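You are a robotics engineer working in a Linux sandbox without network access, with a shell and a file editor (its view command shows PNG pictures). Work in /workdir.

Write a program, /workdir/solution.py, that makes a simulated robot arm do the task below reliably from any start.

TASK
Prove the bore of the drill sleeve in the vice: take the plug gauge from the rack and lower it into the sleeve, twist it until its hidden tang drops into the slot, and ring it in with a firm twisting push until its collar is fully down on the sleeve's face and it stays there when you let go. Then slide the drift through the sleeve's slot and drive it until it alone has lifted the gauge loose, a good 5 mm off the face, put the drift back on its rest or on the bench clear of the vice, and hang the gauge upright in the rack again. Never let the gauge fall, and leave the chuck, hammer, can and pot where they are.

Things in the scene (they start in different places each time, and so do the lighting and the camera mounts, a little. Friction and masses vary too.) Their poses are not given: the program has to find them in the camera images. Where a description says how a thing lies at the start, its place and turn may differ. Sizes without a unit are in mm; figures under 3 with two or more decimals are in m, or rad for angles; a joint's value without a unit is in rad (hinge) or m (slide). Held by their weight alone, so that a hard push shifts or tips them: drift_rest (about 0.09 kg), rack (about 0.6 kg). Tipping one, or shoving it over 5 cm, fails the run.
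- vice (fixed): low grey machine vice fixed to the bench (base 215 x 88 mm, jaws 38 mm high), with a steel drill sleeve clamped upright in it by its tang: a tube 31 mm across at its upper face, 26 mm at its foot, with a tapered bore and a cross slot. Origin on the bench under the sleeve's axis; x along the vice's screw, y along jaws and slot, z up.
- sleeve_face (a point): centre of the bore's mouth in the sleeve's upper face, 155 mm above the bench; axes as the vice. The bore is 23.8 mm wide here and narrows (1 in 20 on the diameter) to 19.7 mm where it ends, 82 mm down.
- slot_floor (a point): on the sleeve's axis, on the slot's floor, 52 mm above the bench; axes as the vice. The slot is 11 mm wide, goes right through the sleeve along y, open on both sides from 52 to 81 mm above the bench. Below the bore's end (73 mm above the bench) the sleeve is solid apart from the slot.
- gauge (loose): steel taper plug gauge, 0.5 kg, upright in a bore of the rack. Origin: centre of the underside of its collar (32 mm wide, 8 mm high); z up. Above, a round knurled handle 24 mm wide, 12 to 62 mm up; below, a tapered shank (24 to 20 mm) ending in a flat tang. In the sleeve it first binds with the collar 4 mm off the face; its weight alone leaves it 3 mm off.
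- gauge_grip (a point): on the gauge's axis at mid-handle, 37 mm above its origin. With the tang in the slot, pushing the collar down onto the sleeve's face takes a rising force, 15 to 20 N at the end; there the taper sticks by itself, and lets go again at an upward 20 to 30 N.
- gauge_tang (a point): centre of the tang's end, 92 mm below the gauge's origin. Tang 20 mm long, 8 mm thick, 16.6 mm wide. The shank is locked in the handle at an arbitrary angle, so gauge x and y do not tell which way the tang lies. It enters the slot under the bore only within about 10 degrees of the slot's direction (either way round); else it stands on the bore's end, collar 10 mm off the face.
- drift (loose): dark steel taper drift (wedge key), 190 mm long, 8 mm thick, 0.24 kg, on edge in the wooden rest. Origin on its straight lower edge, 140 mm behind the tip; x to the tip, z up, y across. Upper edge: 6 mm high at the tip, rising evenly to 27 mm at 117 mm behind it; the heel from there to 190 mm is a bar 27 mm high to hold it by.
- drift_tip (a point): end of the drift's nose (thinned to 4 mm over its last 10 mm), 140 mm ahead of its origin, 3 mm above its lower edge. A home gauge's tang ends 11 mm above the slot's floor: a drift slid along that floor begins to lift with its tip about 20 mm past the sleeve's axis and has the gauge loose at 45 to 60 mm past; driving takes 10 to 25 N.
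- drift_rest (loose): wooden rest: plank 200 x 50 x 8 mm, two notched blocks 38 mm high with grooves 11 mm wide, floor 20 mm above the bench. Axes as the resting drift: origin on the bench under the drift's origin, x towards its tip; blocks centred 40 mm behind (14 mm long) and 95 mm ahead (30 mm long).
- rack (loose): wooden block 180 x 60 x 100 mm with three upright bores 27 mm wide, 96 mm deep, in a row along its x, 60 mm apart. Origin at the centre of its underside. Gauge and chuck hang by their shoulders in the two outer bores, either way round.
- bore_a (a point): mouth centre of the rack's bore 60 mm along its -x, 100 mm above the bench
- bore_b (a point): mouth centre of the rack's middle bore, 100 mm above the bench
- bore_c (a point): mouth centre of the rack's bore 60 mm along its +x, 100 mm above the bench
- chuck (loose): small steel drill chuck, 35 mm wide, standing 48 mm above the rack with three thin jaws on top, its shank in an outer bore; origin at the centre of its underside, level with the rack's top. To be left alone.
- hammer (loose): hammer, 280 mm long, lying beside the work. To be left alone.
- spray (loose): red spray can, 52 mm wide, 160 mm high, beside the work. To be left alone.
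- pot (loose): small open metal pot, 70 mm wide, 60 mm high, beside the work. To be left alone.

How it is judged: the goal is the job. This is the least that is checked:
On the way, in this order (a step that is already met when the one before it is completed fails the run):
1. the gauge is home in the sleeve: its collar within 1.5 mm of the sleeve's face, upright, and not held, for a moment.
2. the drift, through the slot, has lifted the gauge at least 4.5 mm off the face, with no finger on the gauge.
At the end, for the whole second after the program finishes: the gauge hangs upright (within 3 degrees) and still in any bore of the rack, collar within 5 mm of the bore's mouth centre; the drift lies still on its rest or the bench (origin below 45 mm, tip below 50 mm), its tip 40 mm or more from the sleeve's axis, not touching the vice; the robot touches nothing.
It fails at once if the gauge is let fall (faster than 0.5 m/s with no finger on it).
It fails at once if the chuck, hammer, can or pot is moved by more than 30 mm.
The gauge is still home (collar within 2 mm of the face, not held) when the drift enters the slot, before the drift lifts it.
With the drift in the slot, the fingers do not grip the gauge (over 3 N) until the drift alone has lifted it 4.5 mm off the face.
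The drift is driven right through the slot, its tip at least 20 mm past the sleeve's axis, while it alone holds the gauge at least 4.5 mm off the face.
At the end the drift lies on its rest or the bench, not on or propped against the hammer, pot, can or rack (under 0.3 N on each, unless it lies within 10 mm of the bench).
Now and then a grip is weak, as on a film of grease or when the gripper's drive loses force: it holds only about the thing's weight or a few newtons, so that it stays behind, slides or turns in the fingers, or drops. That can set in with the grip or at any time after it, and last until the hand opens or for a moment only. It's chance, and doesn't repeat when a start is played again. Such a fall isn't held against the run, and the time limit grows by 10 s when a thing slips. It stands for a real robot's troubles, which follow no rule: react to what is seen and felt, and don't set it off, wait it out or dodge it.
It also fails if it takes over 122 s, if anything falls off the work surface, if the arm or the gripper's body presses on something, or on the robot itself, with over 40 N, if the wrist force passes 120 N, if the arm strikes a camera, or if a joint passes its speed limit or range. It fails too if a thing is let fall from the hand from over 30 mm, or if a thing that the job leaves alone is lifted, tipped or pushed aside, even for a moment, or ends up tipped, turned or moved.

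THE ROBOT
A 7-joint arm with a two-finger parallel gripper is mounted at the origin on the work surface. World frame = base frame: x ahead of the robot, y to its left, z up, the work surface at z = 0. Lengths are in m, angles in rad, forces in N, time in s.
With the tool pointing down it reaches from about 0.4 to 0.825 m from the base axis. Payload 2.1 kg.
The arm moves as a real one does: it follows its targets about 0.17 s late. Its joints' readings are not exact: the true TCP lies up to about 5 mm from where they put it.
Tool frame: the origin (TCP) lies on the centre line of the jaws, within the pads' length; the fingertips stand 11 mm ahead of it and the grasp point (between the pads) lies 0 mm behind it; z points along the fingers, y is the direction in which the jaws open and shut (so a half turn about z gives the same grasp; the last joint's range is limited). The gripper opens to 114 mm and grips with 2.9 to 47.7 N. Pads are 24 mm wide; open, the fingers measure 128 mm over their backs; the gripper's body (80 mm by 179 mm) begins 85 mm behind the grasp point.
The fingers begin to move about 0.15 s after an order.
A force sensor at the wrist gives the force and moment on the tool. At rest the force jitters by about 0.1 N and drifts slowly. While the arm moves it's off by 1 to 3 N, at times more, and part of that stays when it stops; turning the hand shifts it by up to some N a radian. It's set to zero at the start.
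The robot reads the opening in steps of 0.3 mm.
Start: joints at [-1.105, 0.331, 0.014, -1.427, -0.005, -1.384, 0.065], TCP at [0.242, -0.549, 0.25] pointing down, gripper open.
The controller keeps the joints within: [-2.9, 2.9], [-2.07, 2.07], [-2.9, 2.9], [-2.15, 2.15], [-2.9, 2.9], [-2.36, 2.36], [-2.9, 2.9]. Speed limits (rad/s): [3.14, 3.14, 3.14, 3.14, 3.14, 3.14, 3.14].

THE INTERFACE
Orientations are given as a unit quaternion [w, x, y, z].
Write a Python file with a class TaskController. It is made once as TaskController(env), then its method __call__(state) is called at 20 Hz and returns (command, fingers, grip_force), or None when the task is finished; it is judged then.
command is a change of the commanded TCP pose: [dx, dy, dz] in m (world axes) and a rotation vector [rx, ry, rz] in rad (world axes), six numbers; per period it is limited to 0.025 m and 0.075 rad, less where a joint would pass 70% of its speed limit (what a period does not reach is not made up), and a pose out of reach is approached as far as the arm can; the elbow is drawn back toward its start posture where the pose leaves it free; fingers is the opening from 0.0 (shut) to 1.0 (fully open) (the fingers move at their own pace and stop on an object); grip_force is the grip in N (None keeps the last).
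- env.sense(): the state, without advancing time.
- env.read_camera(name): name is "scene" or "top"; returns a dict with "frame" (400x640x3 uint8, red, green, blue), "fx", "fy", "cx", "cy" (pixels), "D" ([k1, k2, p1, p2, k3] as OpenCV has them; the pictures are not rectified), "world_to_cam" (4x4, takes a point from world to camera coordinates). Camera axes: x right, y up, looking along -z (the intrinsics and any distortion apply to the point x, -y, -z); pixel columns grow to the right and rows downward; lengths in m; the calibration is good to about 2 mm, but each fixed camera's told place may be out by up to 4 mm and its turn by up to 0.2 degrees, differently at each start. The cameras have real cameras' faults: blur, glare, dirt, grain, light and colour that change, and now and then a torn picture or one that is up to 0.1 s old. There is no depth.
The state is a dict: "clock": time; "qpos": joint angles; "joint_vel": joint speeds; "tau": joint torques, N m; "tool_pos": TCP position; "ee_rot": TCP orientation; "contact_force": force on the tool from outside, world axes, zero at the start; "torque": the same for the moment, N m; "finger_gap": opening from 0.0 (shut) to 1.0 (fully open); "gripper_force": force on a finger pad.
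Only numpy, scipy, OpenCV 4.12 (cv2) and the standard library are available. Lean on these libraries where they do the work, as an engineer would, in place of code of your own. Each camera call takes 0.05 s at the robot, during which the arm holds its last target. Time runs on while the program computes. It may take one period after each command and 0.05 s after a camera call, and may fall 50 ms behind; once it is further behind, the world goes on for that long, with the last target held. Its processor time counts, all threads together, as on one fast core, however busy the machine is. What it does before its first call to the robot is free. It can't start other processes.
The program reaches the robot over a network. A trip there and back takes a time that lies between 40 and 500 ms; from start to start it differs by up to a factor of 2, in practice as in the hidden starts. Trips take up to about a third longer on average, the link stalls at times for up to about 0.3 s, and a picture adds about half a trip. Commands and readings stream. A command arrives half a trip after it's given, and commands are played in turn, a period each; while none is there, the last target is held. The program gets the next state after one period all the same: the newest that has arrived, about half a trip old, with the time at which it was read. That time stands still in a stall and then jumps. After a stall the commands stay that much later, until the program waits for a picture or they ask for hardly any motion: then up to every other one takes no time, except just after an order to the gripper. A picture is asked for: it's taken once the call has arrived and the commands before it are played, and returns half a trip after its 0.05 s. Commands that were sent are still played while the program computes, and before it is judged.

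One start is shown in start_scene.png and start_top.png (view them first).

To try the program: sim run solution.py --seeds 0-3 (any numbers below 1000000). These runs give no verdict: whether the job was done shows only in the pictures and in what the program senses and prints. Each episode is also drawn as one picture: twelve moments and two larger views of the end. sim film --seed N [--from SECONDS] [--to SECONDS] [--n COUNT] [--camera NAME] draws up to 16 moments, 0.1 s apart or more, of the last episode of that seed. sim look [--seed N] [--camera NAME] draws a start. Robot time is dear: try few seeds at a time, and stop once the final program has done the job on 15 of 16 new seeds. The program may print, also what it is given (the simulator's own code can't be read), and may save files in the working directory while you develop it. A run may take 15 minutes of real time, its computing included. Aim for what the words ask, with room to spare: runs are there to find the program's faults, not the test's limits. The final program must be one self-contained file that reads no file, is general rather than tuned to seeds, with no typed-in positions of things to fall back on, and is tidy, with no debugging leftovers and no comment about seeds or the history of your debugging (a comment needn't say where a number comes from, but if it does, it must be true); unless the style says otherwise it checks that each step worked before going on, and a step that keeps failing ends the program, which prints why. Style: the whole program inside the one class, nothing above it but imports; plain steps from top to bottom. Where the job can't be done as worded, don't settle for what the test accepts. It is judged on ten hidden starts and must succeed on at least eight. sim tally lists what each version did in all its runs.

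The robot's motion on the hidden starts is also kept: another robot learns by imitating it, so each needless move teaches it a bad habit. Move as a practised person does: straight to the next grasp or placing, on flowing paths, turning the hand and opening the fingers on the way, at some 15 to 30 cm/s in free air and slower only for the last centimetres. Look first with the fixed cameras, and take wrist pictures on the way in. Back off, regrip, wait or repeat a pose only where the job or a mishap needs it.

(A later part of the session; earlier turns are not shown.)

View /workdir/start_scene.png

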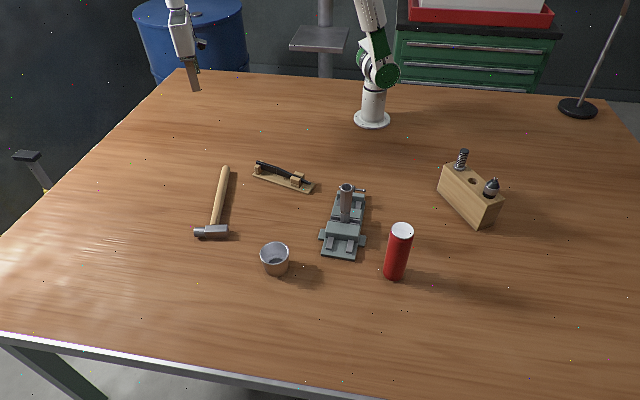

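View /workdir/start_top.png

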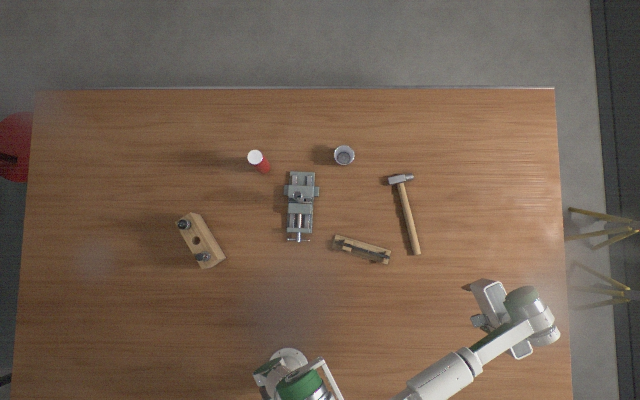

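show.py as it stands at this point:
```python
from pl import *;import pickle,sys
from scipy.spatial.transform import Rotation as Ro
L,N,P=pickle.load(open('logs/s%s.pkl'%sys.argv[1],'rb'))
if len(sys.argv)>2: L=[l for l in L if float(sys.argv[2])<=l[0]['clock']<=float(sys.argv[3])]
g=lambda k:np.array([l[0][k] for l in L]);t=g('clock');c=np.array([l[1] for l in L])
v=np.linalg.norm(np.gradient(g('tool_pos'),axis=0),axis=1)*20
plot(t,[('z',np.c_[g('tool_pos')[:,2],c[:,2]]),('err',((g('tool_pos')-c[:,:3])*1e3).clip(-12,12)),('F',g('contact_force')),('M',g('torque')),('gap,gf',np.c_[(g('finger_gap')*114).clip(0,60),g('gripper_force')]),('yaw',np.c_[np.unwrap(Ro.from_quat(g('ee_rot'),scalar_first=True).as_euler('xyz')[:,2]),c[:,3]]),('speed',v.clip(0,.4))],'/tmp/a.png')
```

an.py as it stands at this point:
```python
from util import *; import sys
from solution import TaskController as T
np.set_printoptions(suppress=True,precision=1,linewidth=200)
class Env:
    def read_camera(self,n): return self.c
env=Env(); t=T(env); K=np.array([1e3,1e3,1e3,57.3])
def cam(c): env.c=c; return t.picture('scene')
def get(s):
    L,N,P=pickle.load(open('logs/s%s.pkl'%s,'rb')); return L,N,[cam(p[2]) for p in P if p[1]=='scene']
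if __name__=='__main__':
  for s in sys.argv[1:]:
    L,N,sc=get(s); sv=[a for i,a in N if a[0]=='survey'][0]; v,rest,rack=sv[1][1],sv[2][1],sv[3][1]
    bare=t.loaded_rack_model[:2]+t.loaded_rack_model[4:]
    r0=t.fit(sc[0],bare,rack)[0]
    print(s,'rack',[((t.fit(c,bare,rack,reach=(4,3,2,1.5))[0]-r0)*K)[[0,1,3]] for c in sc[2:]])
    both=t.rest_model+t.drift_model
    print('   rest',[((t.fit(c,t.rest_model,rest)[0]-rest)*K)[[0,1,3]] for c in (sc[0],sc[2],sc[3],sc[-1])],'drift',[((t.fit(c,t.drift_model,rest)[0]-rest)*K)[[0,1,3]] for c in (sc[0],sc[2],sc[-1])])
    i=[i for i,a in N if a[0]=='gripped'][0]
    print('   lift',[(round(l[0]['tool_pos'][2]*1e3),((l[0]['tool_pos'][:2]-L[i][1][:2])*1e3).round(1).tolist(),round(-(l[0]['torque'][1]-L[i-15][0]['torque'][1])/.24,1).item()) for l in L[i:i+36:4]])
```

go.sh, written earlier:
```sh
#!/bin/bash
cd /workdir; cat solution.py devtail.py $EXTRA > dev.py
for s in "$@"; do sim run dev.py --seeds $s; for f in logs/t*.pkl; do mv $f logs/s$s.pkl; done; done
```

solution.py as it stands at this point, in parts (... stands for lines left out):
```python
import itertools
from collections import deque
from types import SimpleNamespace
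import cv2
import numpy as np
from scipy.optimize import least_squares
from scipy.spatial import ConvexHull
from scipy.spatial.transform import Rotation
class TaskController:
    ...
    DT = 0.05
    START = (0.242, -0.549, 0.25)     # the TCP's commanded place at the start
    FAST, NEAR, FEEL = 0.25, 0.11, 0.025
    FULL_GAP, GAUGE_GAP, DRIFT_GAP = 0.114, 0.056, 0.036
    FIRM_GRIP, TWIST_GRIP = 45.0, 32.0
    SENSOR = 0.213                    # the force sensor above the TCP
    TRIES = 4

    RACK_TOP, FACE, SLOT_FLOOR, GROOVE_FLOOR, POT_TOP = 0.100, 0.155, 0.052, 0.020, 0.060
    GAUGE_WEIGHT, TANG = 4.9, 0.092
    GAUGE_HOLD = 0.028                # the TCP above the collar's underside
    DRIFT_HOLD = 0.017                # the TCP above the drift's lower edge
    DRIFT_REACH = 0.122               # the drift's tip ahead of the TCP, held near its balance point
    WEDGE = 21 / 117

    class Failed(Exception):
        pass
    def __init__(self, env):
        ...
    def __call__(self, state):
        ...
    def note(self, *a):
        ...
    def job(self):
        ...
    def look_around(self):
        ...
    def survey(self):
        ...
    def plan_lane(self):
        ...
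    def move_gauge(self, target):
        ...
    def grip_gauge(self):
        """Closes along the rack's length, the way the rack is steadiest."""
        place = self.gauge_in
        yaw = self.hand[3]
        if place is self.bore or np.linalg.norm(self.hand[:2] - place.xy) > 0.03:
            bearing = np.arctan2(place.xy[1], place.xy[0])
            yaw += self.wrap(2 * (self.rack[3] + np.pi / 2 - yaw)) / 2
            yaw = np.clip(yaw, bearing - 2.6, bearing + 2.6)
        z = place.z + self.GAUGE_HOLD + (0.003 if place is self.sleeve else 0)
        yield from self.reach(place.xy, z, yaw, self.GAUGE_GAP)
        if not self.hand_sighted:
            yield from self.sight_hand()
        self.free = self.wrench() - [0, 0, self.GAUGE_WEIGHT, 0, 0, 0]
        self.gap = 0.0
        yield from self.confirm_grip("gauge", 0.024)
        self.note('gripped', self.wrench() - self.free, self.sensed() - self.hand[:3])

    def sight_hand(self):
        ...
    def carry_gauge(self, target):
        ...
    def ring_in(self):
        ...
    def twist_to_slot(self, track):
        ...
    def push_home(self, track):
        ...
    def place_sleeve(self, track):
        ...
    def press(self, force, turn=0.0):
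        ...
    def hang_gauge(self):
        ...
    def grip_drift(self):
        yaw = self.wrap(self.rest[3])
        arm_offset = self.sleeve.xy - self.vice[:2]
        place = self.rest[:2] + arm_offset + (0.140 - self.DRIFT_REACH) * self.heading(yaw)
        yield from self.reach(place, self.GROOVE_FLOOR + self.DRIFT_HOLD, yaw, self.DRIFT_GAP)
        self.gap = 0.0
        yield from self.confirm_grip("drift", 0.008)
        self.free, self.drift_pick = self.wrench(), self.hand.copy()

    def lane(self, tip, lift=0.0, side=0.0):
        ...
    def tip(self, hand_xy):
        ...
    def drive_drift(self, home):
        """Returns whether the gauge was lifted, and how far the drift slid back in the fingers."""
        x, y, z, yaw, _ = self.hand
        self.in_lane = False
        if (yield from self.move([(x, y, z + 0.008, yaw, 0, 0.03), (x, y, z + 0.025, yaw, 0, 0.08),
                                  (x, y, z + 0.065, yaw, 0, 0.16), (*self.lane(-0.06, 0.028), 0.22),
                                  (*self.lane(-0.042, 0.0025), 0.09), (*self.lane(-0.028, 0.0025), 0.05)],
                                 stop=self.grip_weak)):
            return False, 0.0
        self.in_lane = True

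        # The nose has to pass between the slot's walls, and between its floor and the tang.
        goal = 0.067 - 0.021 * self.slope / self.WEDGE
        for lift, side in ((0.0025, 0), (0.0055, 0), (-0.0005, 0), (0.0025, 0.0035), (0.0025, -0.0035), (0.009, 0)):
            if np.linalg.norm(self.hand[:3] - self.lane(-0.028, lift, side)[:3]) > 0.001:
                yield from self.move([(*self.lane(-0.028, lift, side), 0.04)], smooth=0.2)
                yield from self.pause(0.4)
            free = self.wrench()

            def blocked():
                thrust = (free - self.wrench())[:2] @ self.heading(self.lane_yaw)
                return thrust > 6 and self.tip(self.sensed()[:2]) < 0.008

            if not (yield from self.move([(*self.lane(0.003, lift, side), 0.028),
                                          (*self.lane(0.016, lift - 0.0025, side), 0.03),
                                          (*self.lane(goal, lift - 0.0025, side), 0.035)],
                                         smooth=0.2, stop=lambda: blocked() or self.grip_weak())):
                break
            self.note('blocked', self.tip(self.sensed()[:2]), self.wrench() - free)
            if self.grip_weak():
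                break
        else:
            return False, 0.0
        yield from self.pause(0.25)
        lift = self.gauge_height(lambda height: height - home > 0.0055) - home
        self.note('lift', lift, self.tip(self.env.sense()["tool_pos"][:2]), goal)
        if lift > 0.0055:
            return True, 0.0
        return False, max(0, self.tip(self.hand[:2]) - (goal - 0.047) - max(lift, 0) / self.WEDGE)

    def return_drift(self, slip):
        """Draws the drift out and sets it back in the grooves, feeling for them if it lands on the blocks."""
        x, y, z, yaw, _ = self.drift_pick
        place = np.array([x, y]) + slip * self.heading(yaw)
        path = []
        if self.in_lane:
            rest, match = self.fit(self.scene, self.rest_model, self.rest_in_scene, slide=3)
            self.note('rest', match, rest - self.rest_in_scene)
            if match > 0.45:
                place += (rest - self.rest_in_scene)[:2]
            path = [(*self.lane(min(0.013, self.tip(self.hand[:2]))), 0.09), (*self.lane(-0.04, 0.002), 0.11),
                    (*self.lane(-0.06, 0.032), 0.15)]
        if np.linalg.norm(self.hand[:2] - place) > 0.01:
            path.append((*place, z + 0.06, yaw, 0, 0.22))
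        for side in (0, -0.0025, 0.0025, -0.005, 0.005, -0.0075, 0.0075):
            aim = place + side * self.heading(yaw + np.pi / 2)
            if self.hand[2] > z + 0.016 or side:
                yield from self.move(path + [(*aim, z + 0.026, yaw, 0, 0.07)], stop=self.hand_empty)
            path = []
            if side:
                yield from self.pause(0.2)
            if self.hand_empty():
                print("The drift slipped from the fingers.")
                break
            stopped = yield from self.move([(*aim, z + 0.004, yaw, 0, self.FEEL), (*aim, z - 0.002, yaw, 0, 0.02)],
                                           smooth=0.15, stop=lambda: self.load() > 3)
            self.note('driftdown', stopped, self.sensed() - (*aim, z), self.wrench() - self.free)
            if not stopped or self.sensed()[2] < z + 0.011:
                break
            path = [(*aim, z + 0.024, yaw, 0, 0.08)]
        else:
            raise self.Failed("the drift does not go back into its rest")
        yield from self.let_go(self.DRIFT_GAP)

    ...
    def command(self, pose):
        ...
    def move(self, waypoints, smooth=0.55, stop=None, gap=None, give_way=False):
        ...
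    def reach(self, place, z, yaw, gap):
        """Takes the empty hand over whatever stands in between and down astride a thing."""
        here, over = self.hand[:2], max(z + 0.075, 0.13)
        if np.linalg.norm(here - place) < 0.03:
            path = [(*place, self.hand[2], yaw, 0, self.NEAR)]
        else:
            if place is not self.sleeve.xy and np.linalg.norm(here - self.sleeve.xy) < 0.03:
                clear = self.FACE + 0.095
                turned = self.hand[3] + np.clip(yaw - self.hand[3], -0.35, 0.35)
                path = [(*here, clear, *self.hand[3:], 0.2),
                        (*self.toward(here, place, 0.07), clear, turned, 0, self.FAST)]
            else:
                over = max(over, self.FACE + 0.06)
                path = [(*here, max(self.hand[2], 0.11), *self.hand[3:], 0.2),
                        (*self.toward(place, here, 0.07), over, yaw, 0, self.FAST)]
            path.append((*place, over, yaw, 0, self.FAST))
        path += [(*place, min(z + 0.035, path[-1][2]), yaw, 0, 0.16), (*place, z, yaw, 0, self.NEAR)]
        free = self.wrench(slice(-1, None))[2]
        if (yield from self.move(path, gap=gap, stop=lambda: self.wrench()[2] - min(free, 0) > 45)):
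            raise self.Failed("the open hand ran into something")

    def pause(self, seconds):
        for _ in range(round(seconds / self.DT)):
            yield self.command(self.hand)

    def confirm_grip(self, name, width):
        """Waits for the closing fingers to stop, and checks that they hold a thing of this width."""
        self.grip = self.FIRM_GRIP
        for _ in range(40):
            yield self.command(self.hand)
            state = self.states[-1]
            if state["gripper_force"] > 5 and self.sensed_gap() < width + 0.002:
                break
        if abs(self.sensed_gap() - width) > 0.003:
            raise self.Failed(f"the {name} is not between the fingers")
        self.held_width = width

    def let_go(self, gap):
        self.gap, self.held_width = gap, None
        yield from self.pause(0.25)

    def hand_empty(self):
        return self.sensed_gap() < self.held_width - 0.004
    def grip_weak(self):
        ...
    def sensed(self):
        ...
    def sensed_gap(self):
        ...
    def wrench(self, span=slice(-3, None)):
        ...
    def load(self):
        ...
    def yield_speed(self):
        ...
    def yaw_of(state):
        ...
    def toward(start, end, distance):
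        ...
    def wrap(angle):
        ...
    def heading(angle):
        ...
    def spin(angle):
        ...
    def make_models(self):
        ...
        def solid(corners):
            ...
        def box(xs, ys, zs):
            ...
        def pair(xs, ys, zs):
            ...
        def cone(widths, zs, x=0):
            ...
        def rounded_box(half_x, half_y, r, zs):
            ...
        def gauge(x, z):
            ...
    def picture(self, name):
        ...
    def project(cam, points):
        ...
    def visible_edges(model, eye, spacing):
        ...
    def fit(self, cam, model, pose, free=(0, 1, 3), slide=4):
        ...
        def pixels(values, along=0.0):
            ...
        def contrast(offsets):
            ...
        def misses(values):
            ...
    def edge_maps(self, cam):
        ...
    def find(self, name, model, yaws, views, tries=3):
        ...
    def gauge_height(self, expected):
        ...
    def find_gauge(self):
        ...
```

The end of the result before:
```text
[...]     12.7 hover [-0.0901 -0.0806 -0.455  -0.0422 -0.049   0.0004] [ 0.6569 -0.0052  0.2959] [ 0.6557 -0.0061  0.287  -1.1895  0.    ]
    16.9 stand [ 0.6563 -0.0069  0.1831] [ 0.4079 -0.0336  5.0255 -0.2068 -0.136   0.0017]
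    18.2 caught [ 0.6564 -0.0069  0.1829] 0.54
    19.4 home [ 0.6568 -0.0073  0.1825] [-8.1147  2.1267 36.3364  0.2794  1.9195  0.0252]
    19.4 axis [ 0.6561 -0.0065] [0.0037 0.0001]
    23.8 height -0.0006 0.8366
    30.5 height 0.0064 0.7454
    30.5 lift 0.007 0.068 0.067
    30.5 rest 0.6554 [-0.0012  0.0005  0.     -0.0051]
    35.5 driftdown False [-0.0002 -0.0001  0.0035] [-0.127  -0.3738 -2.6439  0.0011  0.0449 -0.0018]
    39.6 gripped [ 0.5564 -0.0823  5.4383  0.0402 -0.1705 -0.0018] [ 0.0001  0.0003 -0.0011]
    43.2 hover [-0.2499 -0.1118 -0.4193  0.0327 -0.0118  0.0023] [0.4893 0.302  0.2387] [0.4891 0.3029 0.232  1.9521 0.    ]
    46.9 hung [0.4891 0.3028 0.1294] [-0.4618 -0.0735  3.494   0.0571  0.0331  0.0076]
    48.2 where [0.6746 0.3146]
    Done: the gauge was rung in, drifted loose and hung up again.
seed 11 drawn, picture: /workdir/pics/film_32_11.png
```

```bash
cd /workdir; python3 show.py 4; cat > a4.py <<'E'
from an import *
for s in sys.argv[1:]:
    L,N,sc=get(s); sv=[a for i,a in N if a[0]=='survey'][0]; v,rest,rack=sv[1][1],sv[2][1],sv[3][1]
    bare=t.loaded_rack_model[:2]+t.loaded_rack_model[4:]
    r0=t.fit(sc[0],bare,rack)[0]; f=lambda p:(p*K)[[0,1,3]]
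    n={a[0]:a for i,a in N}
    print(s,'rack',*[f(t.fit(c,bare,rack)[0]-r0) for c in (sc[min(1,len(sc)-1)],sc[-1])],'rest',f(t.fit(sc[-1],t.rest_model,rest)[0]-rest),'drift',f(t.fit(sc[-1],t.drift_model,rest,slide=6)[0]-rest),'aim err',(n['axis'][1]-n['shift'][2])*1e3 if 'axis' in n else '')
E
python3 a4.py 16 4 11
```

View /tmp/a.png

```text
16 rack [-2.1 -0.2  0.5] [-2.1 -0.1  0.3] rest [0.4 0.  0.3] drift [-0.6  0.8  1.4] aim err [ 0.8 -0.9]
4 rack [ 4.9 -1.8 -0.3] [ 7.6 -2.6 -0.4] rest [-3.1  0.4 -0.4] drift [-3.5  0.2 -0.2] aim err [ 2.3 -1.4]
11 rack [-3.  -1.2  0.1] [-2.7 -1.1 -0. ] rest [-1.6  0.8 -0.5] drift [-1.2  0.2 -0.2] aim err [ 0.3 -0.4]
```

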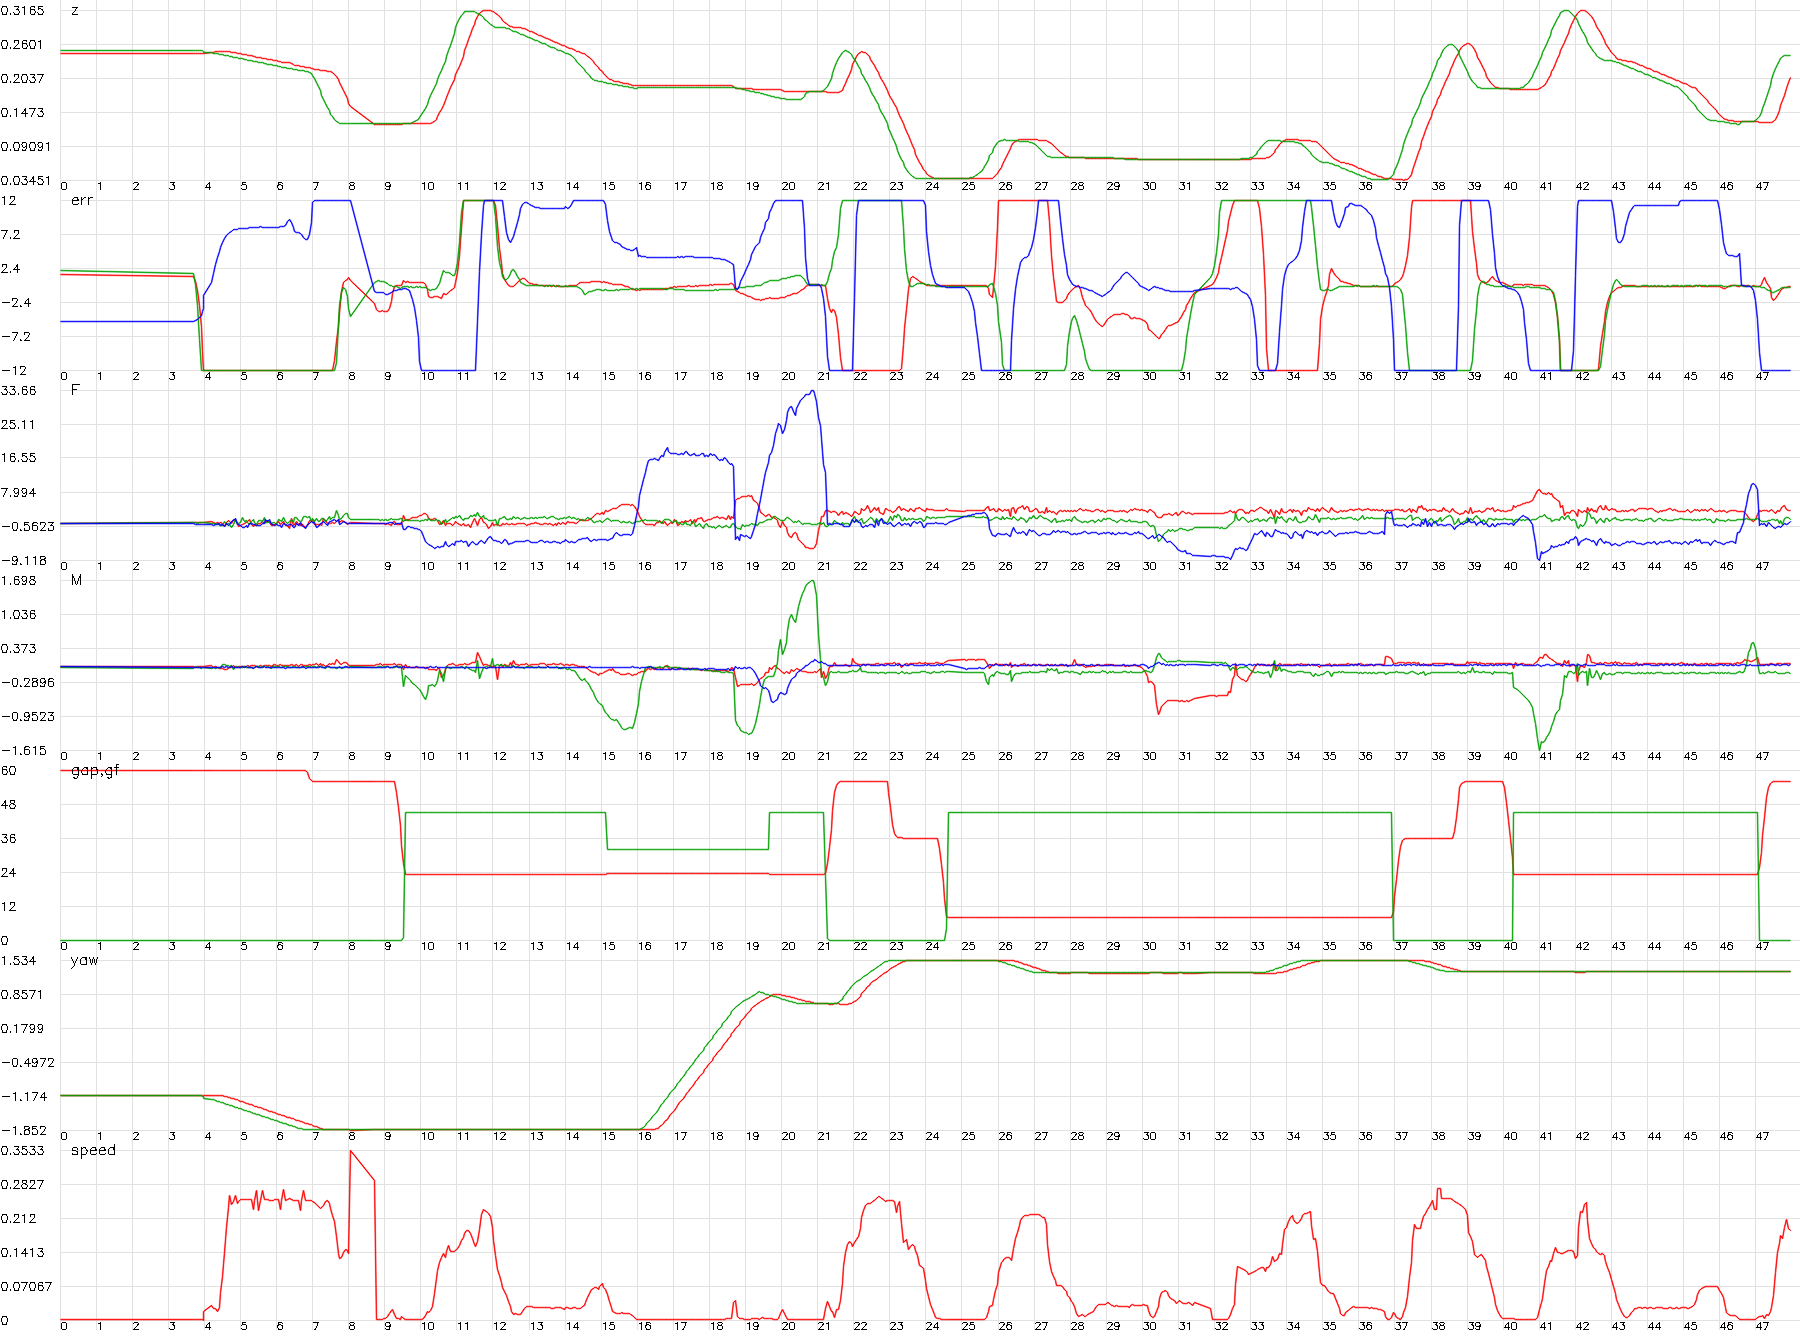

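```bash
cd /workdir; python3 - <<'E'
s=open('solution.py').read()
def rep(a,b):
    global s
    assert s.count(a)==1,a
    s=s.replace(a,b)
rep("if place is not self.sleeve.xy and np.linalg","if np.linalg")
rep('''        free = self.wrench(slice(-1, None))[2]
        if (yield from self.move(path, gap=gap, stop=lambda: self.wrench()[2] - min(free, 0) > 45)):
''','''        begun = self.states[-1]["clock"]

        def bumped():       # the first readings still show the last thing let go
            return self.states[-1]["clock"] > begun + 1 and self.wrench()[2] > 15

        if (yield from self.move(path, gap=gap, stop=bumped)):
''')
rep('''        self.gap = 0.0
        yield from self.confirm_grip("drift", 0.008)
        self.free, self.drift_pick = self.wrench(), self.hand.copy()
''','''        yield from self.close_on("drift", 0.008, self.DRIFT_WEIGHT)
        self.drift_pick = self.hand.copy()
''')
rep('''        self.free = self.wrench() - [0, 0, self.GAUGE_WEIGHT, 0, 0, 0]
        self.gap = 0.0
        yield from self.confirm_grip("gauge", 0.024)
''','''        yield from self.close_on("gauge", 0.024, self.GAUGE_WEIGHT)
''')
a=s.index("    def confirm_grip");b=s.index("    def let_go")
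s=s[:a]+'''    def close_on(self, name, width, weight):
        """Grips a thing of this width, and notes what the wrist will feel when it hangs free."""
        self.gap, self.grip = 0.0, self.FIRM_GRIP
        for _ in range(40):
            yield self.command(self.hand)
            if self.states[-1]["gripper_force"] > 5 and self.sensed_gap() < width + 0.002:
                break
        if abs(self.sensed_gap() - width) > 0.003:
            raise self.Failed(f"the {name} is not between the fingers")
        self.held_width = width
        self.free = self.wrench(slice(-10, -5)) - [0, 0, weight, 0, 0, 0]

'''+s[b:]
rep("    GAUGE_WEIGHT, TANG = 4.9, 0.092\n","    GAUGE_WEIGHT, DRIFT_WEIGHT = 4.9, 2.4\n    TANG = 0.092                      # the tang's end below the collar\n")
rep("stop=lambda: self.load() > 3)","stop=lambda: self.load() > 4)")
open('solution.py','w').write(s)
E
sed -i 's/r0=t.fit(sc\[0\],bare,rack)\[0\]/r0=rack/' a4.py; python3 a4.py 4
./go.sh 100 101 102 103 104 105 | grep -v -e '1 run' -e printed -e hover -e drawn;  python3 a4.py 100 101 102 103 104 105
```

```text
4 rack [-3.4  0.4 -0.3] [-0.7 -0.4 -0.4] rest [-3.1  0.4 -0.4] drift [-3.5  0.2 -0.2] aim err [ 2.3 -1.4]
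seed 100: ran (56.69 s, 2.82 s of it while the program computed)
  peaks (forces smoothed over 0.04 s; joint_speed as a share of its limit): {'wrist_N': 33.25, 'joint_speed': 0.36}
    8.7 sight 0.5083 [-0.0006 -0.0044  0.    ] [-0.0009 -0.0002 -0.0009]
    8.7 shift [-0.0003 -0.    ] [ 0.543  -0.0858]
    10.0 gripped [ 0.4653  0.1398  4.3203  0.0351 -0.1356 -0.0026] [ 0.0005 -0.     -0.0005]
    The gauge slipped from the fingers; looking for it.
    11.9 where [0.6652 0.4009]
    14.6 gripped [-0.2303 -0.1408  5.1899  0.0053  0.0169 -0.0039] [-0.0007 -0.0003 -0.0004]
    22.3 stand [ 0.5444 -0.0859  0.1913] [ 3.4693 -0.2181  5.3342 -0.0883 -0.9106 -0.0015]
    26.2 caught [ 0.5449 -0.0852  0.1841] 3.145
    27.4 home [ 0.5448 -0.084   0.1809] [-7.5938  6.7282 35.9318  0.8928  1.4218 -0.1651]
    27.4 axis [ 0.5448 -0.0858] [ 0.0015 -0.0001]
    31.2 height -0.0005 0.6554
    37.5 height 0.0082 0.7482
    37.5 lift 0.0087 0.0668 0.067
    37.5 rest 0.6246 [ 0.0002 -0.0006  0.      0.0059]
    42.2 driftdown False [-0.0002 -0.0001  0.005 ] [-0.1842  0.0259  0.1891 -0.0307 -0.0179  0.0024]
    45.8 gripped [ 0.1355 -0.017   5.1152  0.0054  0.0292  0.002 ] [ 0.     -0.0001 -0.0007]
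    53.4 hung [0.61   0.3482 0.1315] [-0.5893  0.0588  4.1834  0.0566  0.0454  0.0044]
    54.7 where [0.6776 0.4802]
    Done: the gauge was rung in, drifted loose and hung up again.
seed 101: ran (49.18 s, 2.28 s of it while the program computed)
  peaks (forces smoothed over 0.04 s; joint_speed as a share of its limit): {'wrist_N': 34.72, 'joint_speed': 0.37}
    7.4 sight 0.5903 [ 0.0013 -0.0022  0.    ] [-0.0012  0.0028 -0.0008]
    7.4 shift [-0.0013  0.0025] [ 0.4786 -0.0747]
    8.8 gripped [ 1.5562 -0.2698  3.5247  0.0092 -0.2502  0.0011] [ 0.0007  0.0014 -0.0005]
    15.8 stand [ 0.48   -0.0739  0.1911] [ 2.5028  2.4969  7.3239  0.5884 -0.7307 -0.0142]
    19.5 caught [ 0.4779 -0.082   0.1856] 3.15
    20.7 home [ 0.4784 -0.0817  0.1811] [-7.721  -2.2049 33.9831  0.476   0.9269 -0.2707]
    20.7 axis [ 0.4797 -0.0778] [-0.0002 -0.0005]
    24.7 height -0.0017 0.776
    30.9 height 0.0067 0.8517
    30.9 lift 0.0084 0.0669 0.067
    30.9 rest 0.6456 [-0.0013  0.0002  0.     -0.0051]
    35.5 driftdown False [-0.0002 -0.0001  0.005 ] [ 0.1069 -0.0152  0.1188 -0.0116 -0.0004 -0.0072]
    39.2 gripped [ 0.1149 -0.4549  4.4176  0.002  -0.0081 -0.0012] [-0.0002 -0.0002 -0.0008]
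    46.0 hung [0.594  0.1368 0.1313] [-0.9385 -0.5737  3.7278 -0.1645  0.156   0.0141]
    47.3 where [0.6155 0.2547]
    Done: the gauge was rung in, drifted loose and hung up again.
seed 102: ran (48.61 s, 1.77 s of it while the program computed)
  peaks (forces smoothed over 0.04 s; joint_speed as a share of its limit): {'wrist_N': 35.6, 'joint_speed': 0.5}
    6.9 sight 0.5949 [0.0059 0.0038 0.    ] [-0.0013 -0.0006 -0.0013]
    6.9 shift [-0.0017 -0.0023] [0.5045 0.0263]
    8.3 gripped [ 0.944   0.2128  3.5422  0.0403 -0.1944  0.0027] [ 0.0002  0.0001 -0.0003]
    15.2 stand [0.5053 0.0265 0.186 ] [ 1.273   0.4768  5.502   0.0837 -0.2872 -0.1001]
    15.7 caught [0.5053 0.0264 0.1826] 0.2025
    16.9 home [0.5056 0.0261 0.1819] [-7.3535  0.9515 36.2494  0.1708  1.9036 -0.0686]
    16.9 axis [0.5054 0.0265] [-0.0008 -0.002 ]
    22.0 height -0.0024 0.7
    23.2 driftdown False [-0.0009  0.      0.0007] [-0.2382  0.0186  1.8234  0.001   0.0097  0.0043]
    The drift did not lift the gauge; taking a new grip.
    24.6 height -0.0021 0.7144
    30.7 height 0.008 0.6279
    30.7 lift 0.0101 0.0682 0.067
    30.7 rest 0.7815 [-0.0001  0.      0.     -0.0011]
    35.1 driftdown False [-0.0002 -0.0001  0.0044] [-0.2064  0.2021 -0.3077 -0.0145 -0.0072  0.0055]
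    38.7 gripped [ 0.5289 -0.0375  5.0246  0.014  -0.1456 -0.0073] [ 0.0002 -0.0001 -0.0009]
    45.3 hung [0.5145 0.1752 0.1303] [-0.3114  0.151   4.6534  0.0486  0.0106  0.0023]
    46.7 where [0.7021 0.2703]
    Done: the gauge was rung in, drifted loose and hung up again.
seed 103: ran (48.06 s, 1.47 s of it while the program computed)
  peaks (forces smoothed over 0.04 s; joint_speed as a share of its limit): {'wrist_N': 34.03, 'joint_speed': 0.48}
    6.5 sight 0.5444 [0.0014 0.0045 0.    ] [-0.0011 -0.0005 -0.0011]
    6.5 shift [-0.0023  0.0001] [0.6018 0.0752]
    7.6 gripped [ 0.6352 -0.1949  3.9183 -0.0025 -0.1418  0.0062] [ 0.0003 -0.0001 -0.    ]
    14.0 stand [0.6036 0.0739 0.1932] [ 3.5423 -1.2274  5.6351 -0.3102 -0.9485  0.0055]
    17.7 caught [0.6043 0.0728 0.1863] 3.255
    18.8 home [0.6048 0.0751 0.1841] [-7.3475  1.7426 33.312   0.1035  1.1028 -0.4512]
    18.8 axis [0.6041 0.0731] [-0.     -0.0019]
    23.1 height -0.0009 0.7775
    29.6 height 0.0072 0.8019
    29.6 lift 0.0081 0.0679 0.067
    29.6 rest 0.7456 [-0.001  -0.0003  0.     -0.0049]
    34.4 driftdown False [-0.0002 -0.0002  0.0033] [-0.1217  0.2438  0.2227 -0.0196 -0.012   0.0017]
    38.2 gripped [ 0.1751 -0.0754  5.0186  0.0008 -0.0563  0.0099] [ 0.0001 -0.0002 -0.0005]
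    44.8 hung [0.5038 0.1851 0.1298] [-0.4704  0.1533  3.5031  0.0498  0.0328  0.0069]
    46.2 where [0.6172 0.3368]
    Done: the gauge was rung in, drifted loose and hung up again.
seed 104: ran (46.95 s, 1.0 s of it while the program computed)
  peaks (forces smoothed over 0.04 s; joint_speed as a share of its limit): {'wrist_N': 33.66, 'joint_speed': 0.5}
    6.5 sight 0.5991 [-0.0053  0.0022  0.    ] [-0.0013 -0.0009 -0.0014]
    6.5 shift [ 0.001  -0.0018] [ 0.565  -0.0694]
    7.6 gripped [ 0.4002  0.1452  3.9946  0.0311 -0.0704 -0.0032] [ 0.0008 -0.0005 -0.0004]
    15.2 stand [ 0.5661 -0.0712  0.1924] [ 2.5242 -2.0351  6.7744 -0.5411 -0.5393 -0.0068]
    17.7 caught [ 0.567  -0.071   0.1834] 1.865
    18.8 home [ 0.5679 -0.0704  0.182 ] [-9.0893  3.5434 37.0506  0.2699  1.7096 -0.0042]
    18.8 axis [ 0.5662 -0.071 ] [ 0.0021 -0.0034]
    22.6 height -0.0002 0.7952
    28.6 height 0.0079 0.7798
    28.6 lift 0.0081 0.0679 0.067
    28.6 rest 0.5077 [-0.0012  0.0009  0.     -0.0083]
    32.9 driftdown False [-0.0002 -0.0001  0.0029] [-0.1641  0.065  -0.0002 -0.0202 -0.002  -0.0035]
    36.4 gripped [ 0.5028 -0.1312  4.9635  0.0106 -0.248   0.0003] [ 0.0003  0.     -0.0007]
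    43.9 hung [0.4514 0.352  0.1304] [-0.3486 -0.052   4.2078  0.0398  0.0489  0.0021]
    45.3 where [0.6271 0.2658]
    Done: the gauge was rung in, drifted loose and hung up again.
seed 105: ran (46.58 s, 1.18 s of it while the program computed)
  peaks (forces smoothed over 0.04 s; joint_speed as a share of its limit): {'wrist_N': 40.25, 'joint_speed': 0.52}
    6.6 sight 0.6121 [0.0065 0.0067 0.    ] [-0.0011 -0.0007 -0.0011]
    6.6 shift [-0.0003 -0.0035] [ 0.5178 -0.0352]
    7.8 gripped [ 0.5877  0.6919  5.4209  0.0604 -0.1377 -0.0148] [ 0.0007 -0.0008 -0.0001]
    14.7 stand [ 0.519  -0.0352  0.1995] [ 2.3804  0.0406  5.5848 -0.008  -0.8163 -0.0238]
    17.4 caught [ 0.5191 -0.0357  0.1919] 2.4375
    18.6 home [ 0.5216 -0.0323  0.1892] [-7.1553  1.5523 32.7087  0.8962  1.0884 -0.5864]
    18.6 axis [ 0.5194 -0.0353] [ 0.0013 -0.0036]
    22.6 height 0.0007 0.7126
    28.6 height 0.0088 0.7584
    28.6 lift 0.0081 0.068 0.067
    28.6 rest 0.7462 [-0.0011  0.0003  0.     -0.0042]
    32.8 driftdown False [-0.0002 -0.0001  0.0037] [-0.2474  0.2601 -0.4319 -0.024  -0.0129  0.0128]
    36.3 gripped [ 0.4231 -0.106   5.1363  0.0111 -0.0168  0.0018] [ 0.     -0.0001 -0.0008]
    43.5 hung [0.4789 0.3005 0.1306] [-0.0033  0.0665  3.1227  0.0381  0.0254  0.0049]
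    44.8 where [0.6147 0.2798]
    Done: the gauge was rung in, drifted loose and hung up again.
100 rack [-2.  -0.3 -0.1] [-2.  -0.6 -0.3] rest [-0.5 -0.2 -0.3] drift [ 0.3 -1.1  1.5] aim err [ 1.8 -0.1]
101 rack [-3.2 -1.  -1.1] [-2.3  0.2 -0.2] rest [-1.5  0.5 -0.3] drift [-0.8  1.1 -0. ] aim err [ 1.1 -3.1]
102 rack [-1.7  0.3  0.6] [-2.1  0.4  0.7] rest [ 0.  -0.3 -0. ] drift [ 0.7 -1.6  0.8] aim err [0.9 0.2]
103 rack [-1.  -0.  -0.1] [-0.7 -0.1  0.1] rest [-1.  -0.2 -0.3] drift [ 0.2 -0.8  0.8] aim err [ 2.3 -2.1]
104 rack [-3.  -0.4 -0.1] [-3.  -0.4 -0.1] rest [-1.   0.1 -0.2] drift [-1.  -0.1  0.5] aim err [ 1.2 -1.6]
105 rack [-3.1 -0.1 -0.6] [-2.9 -0.3 -0.5] rest [-0.9  0.1 -0.3] drift [-1.  -0.7  0.2] aim err [ 1.6 -0.1]
```

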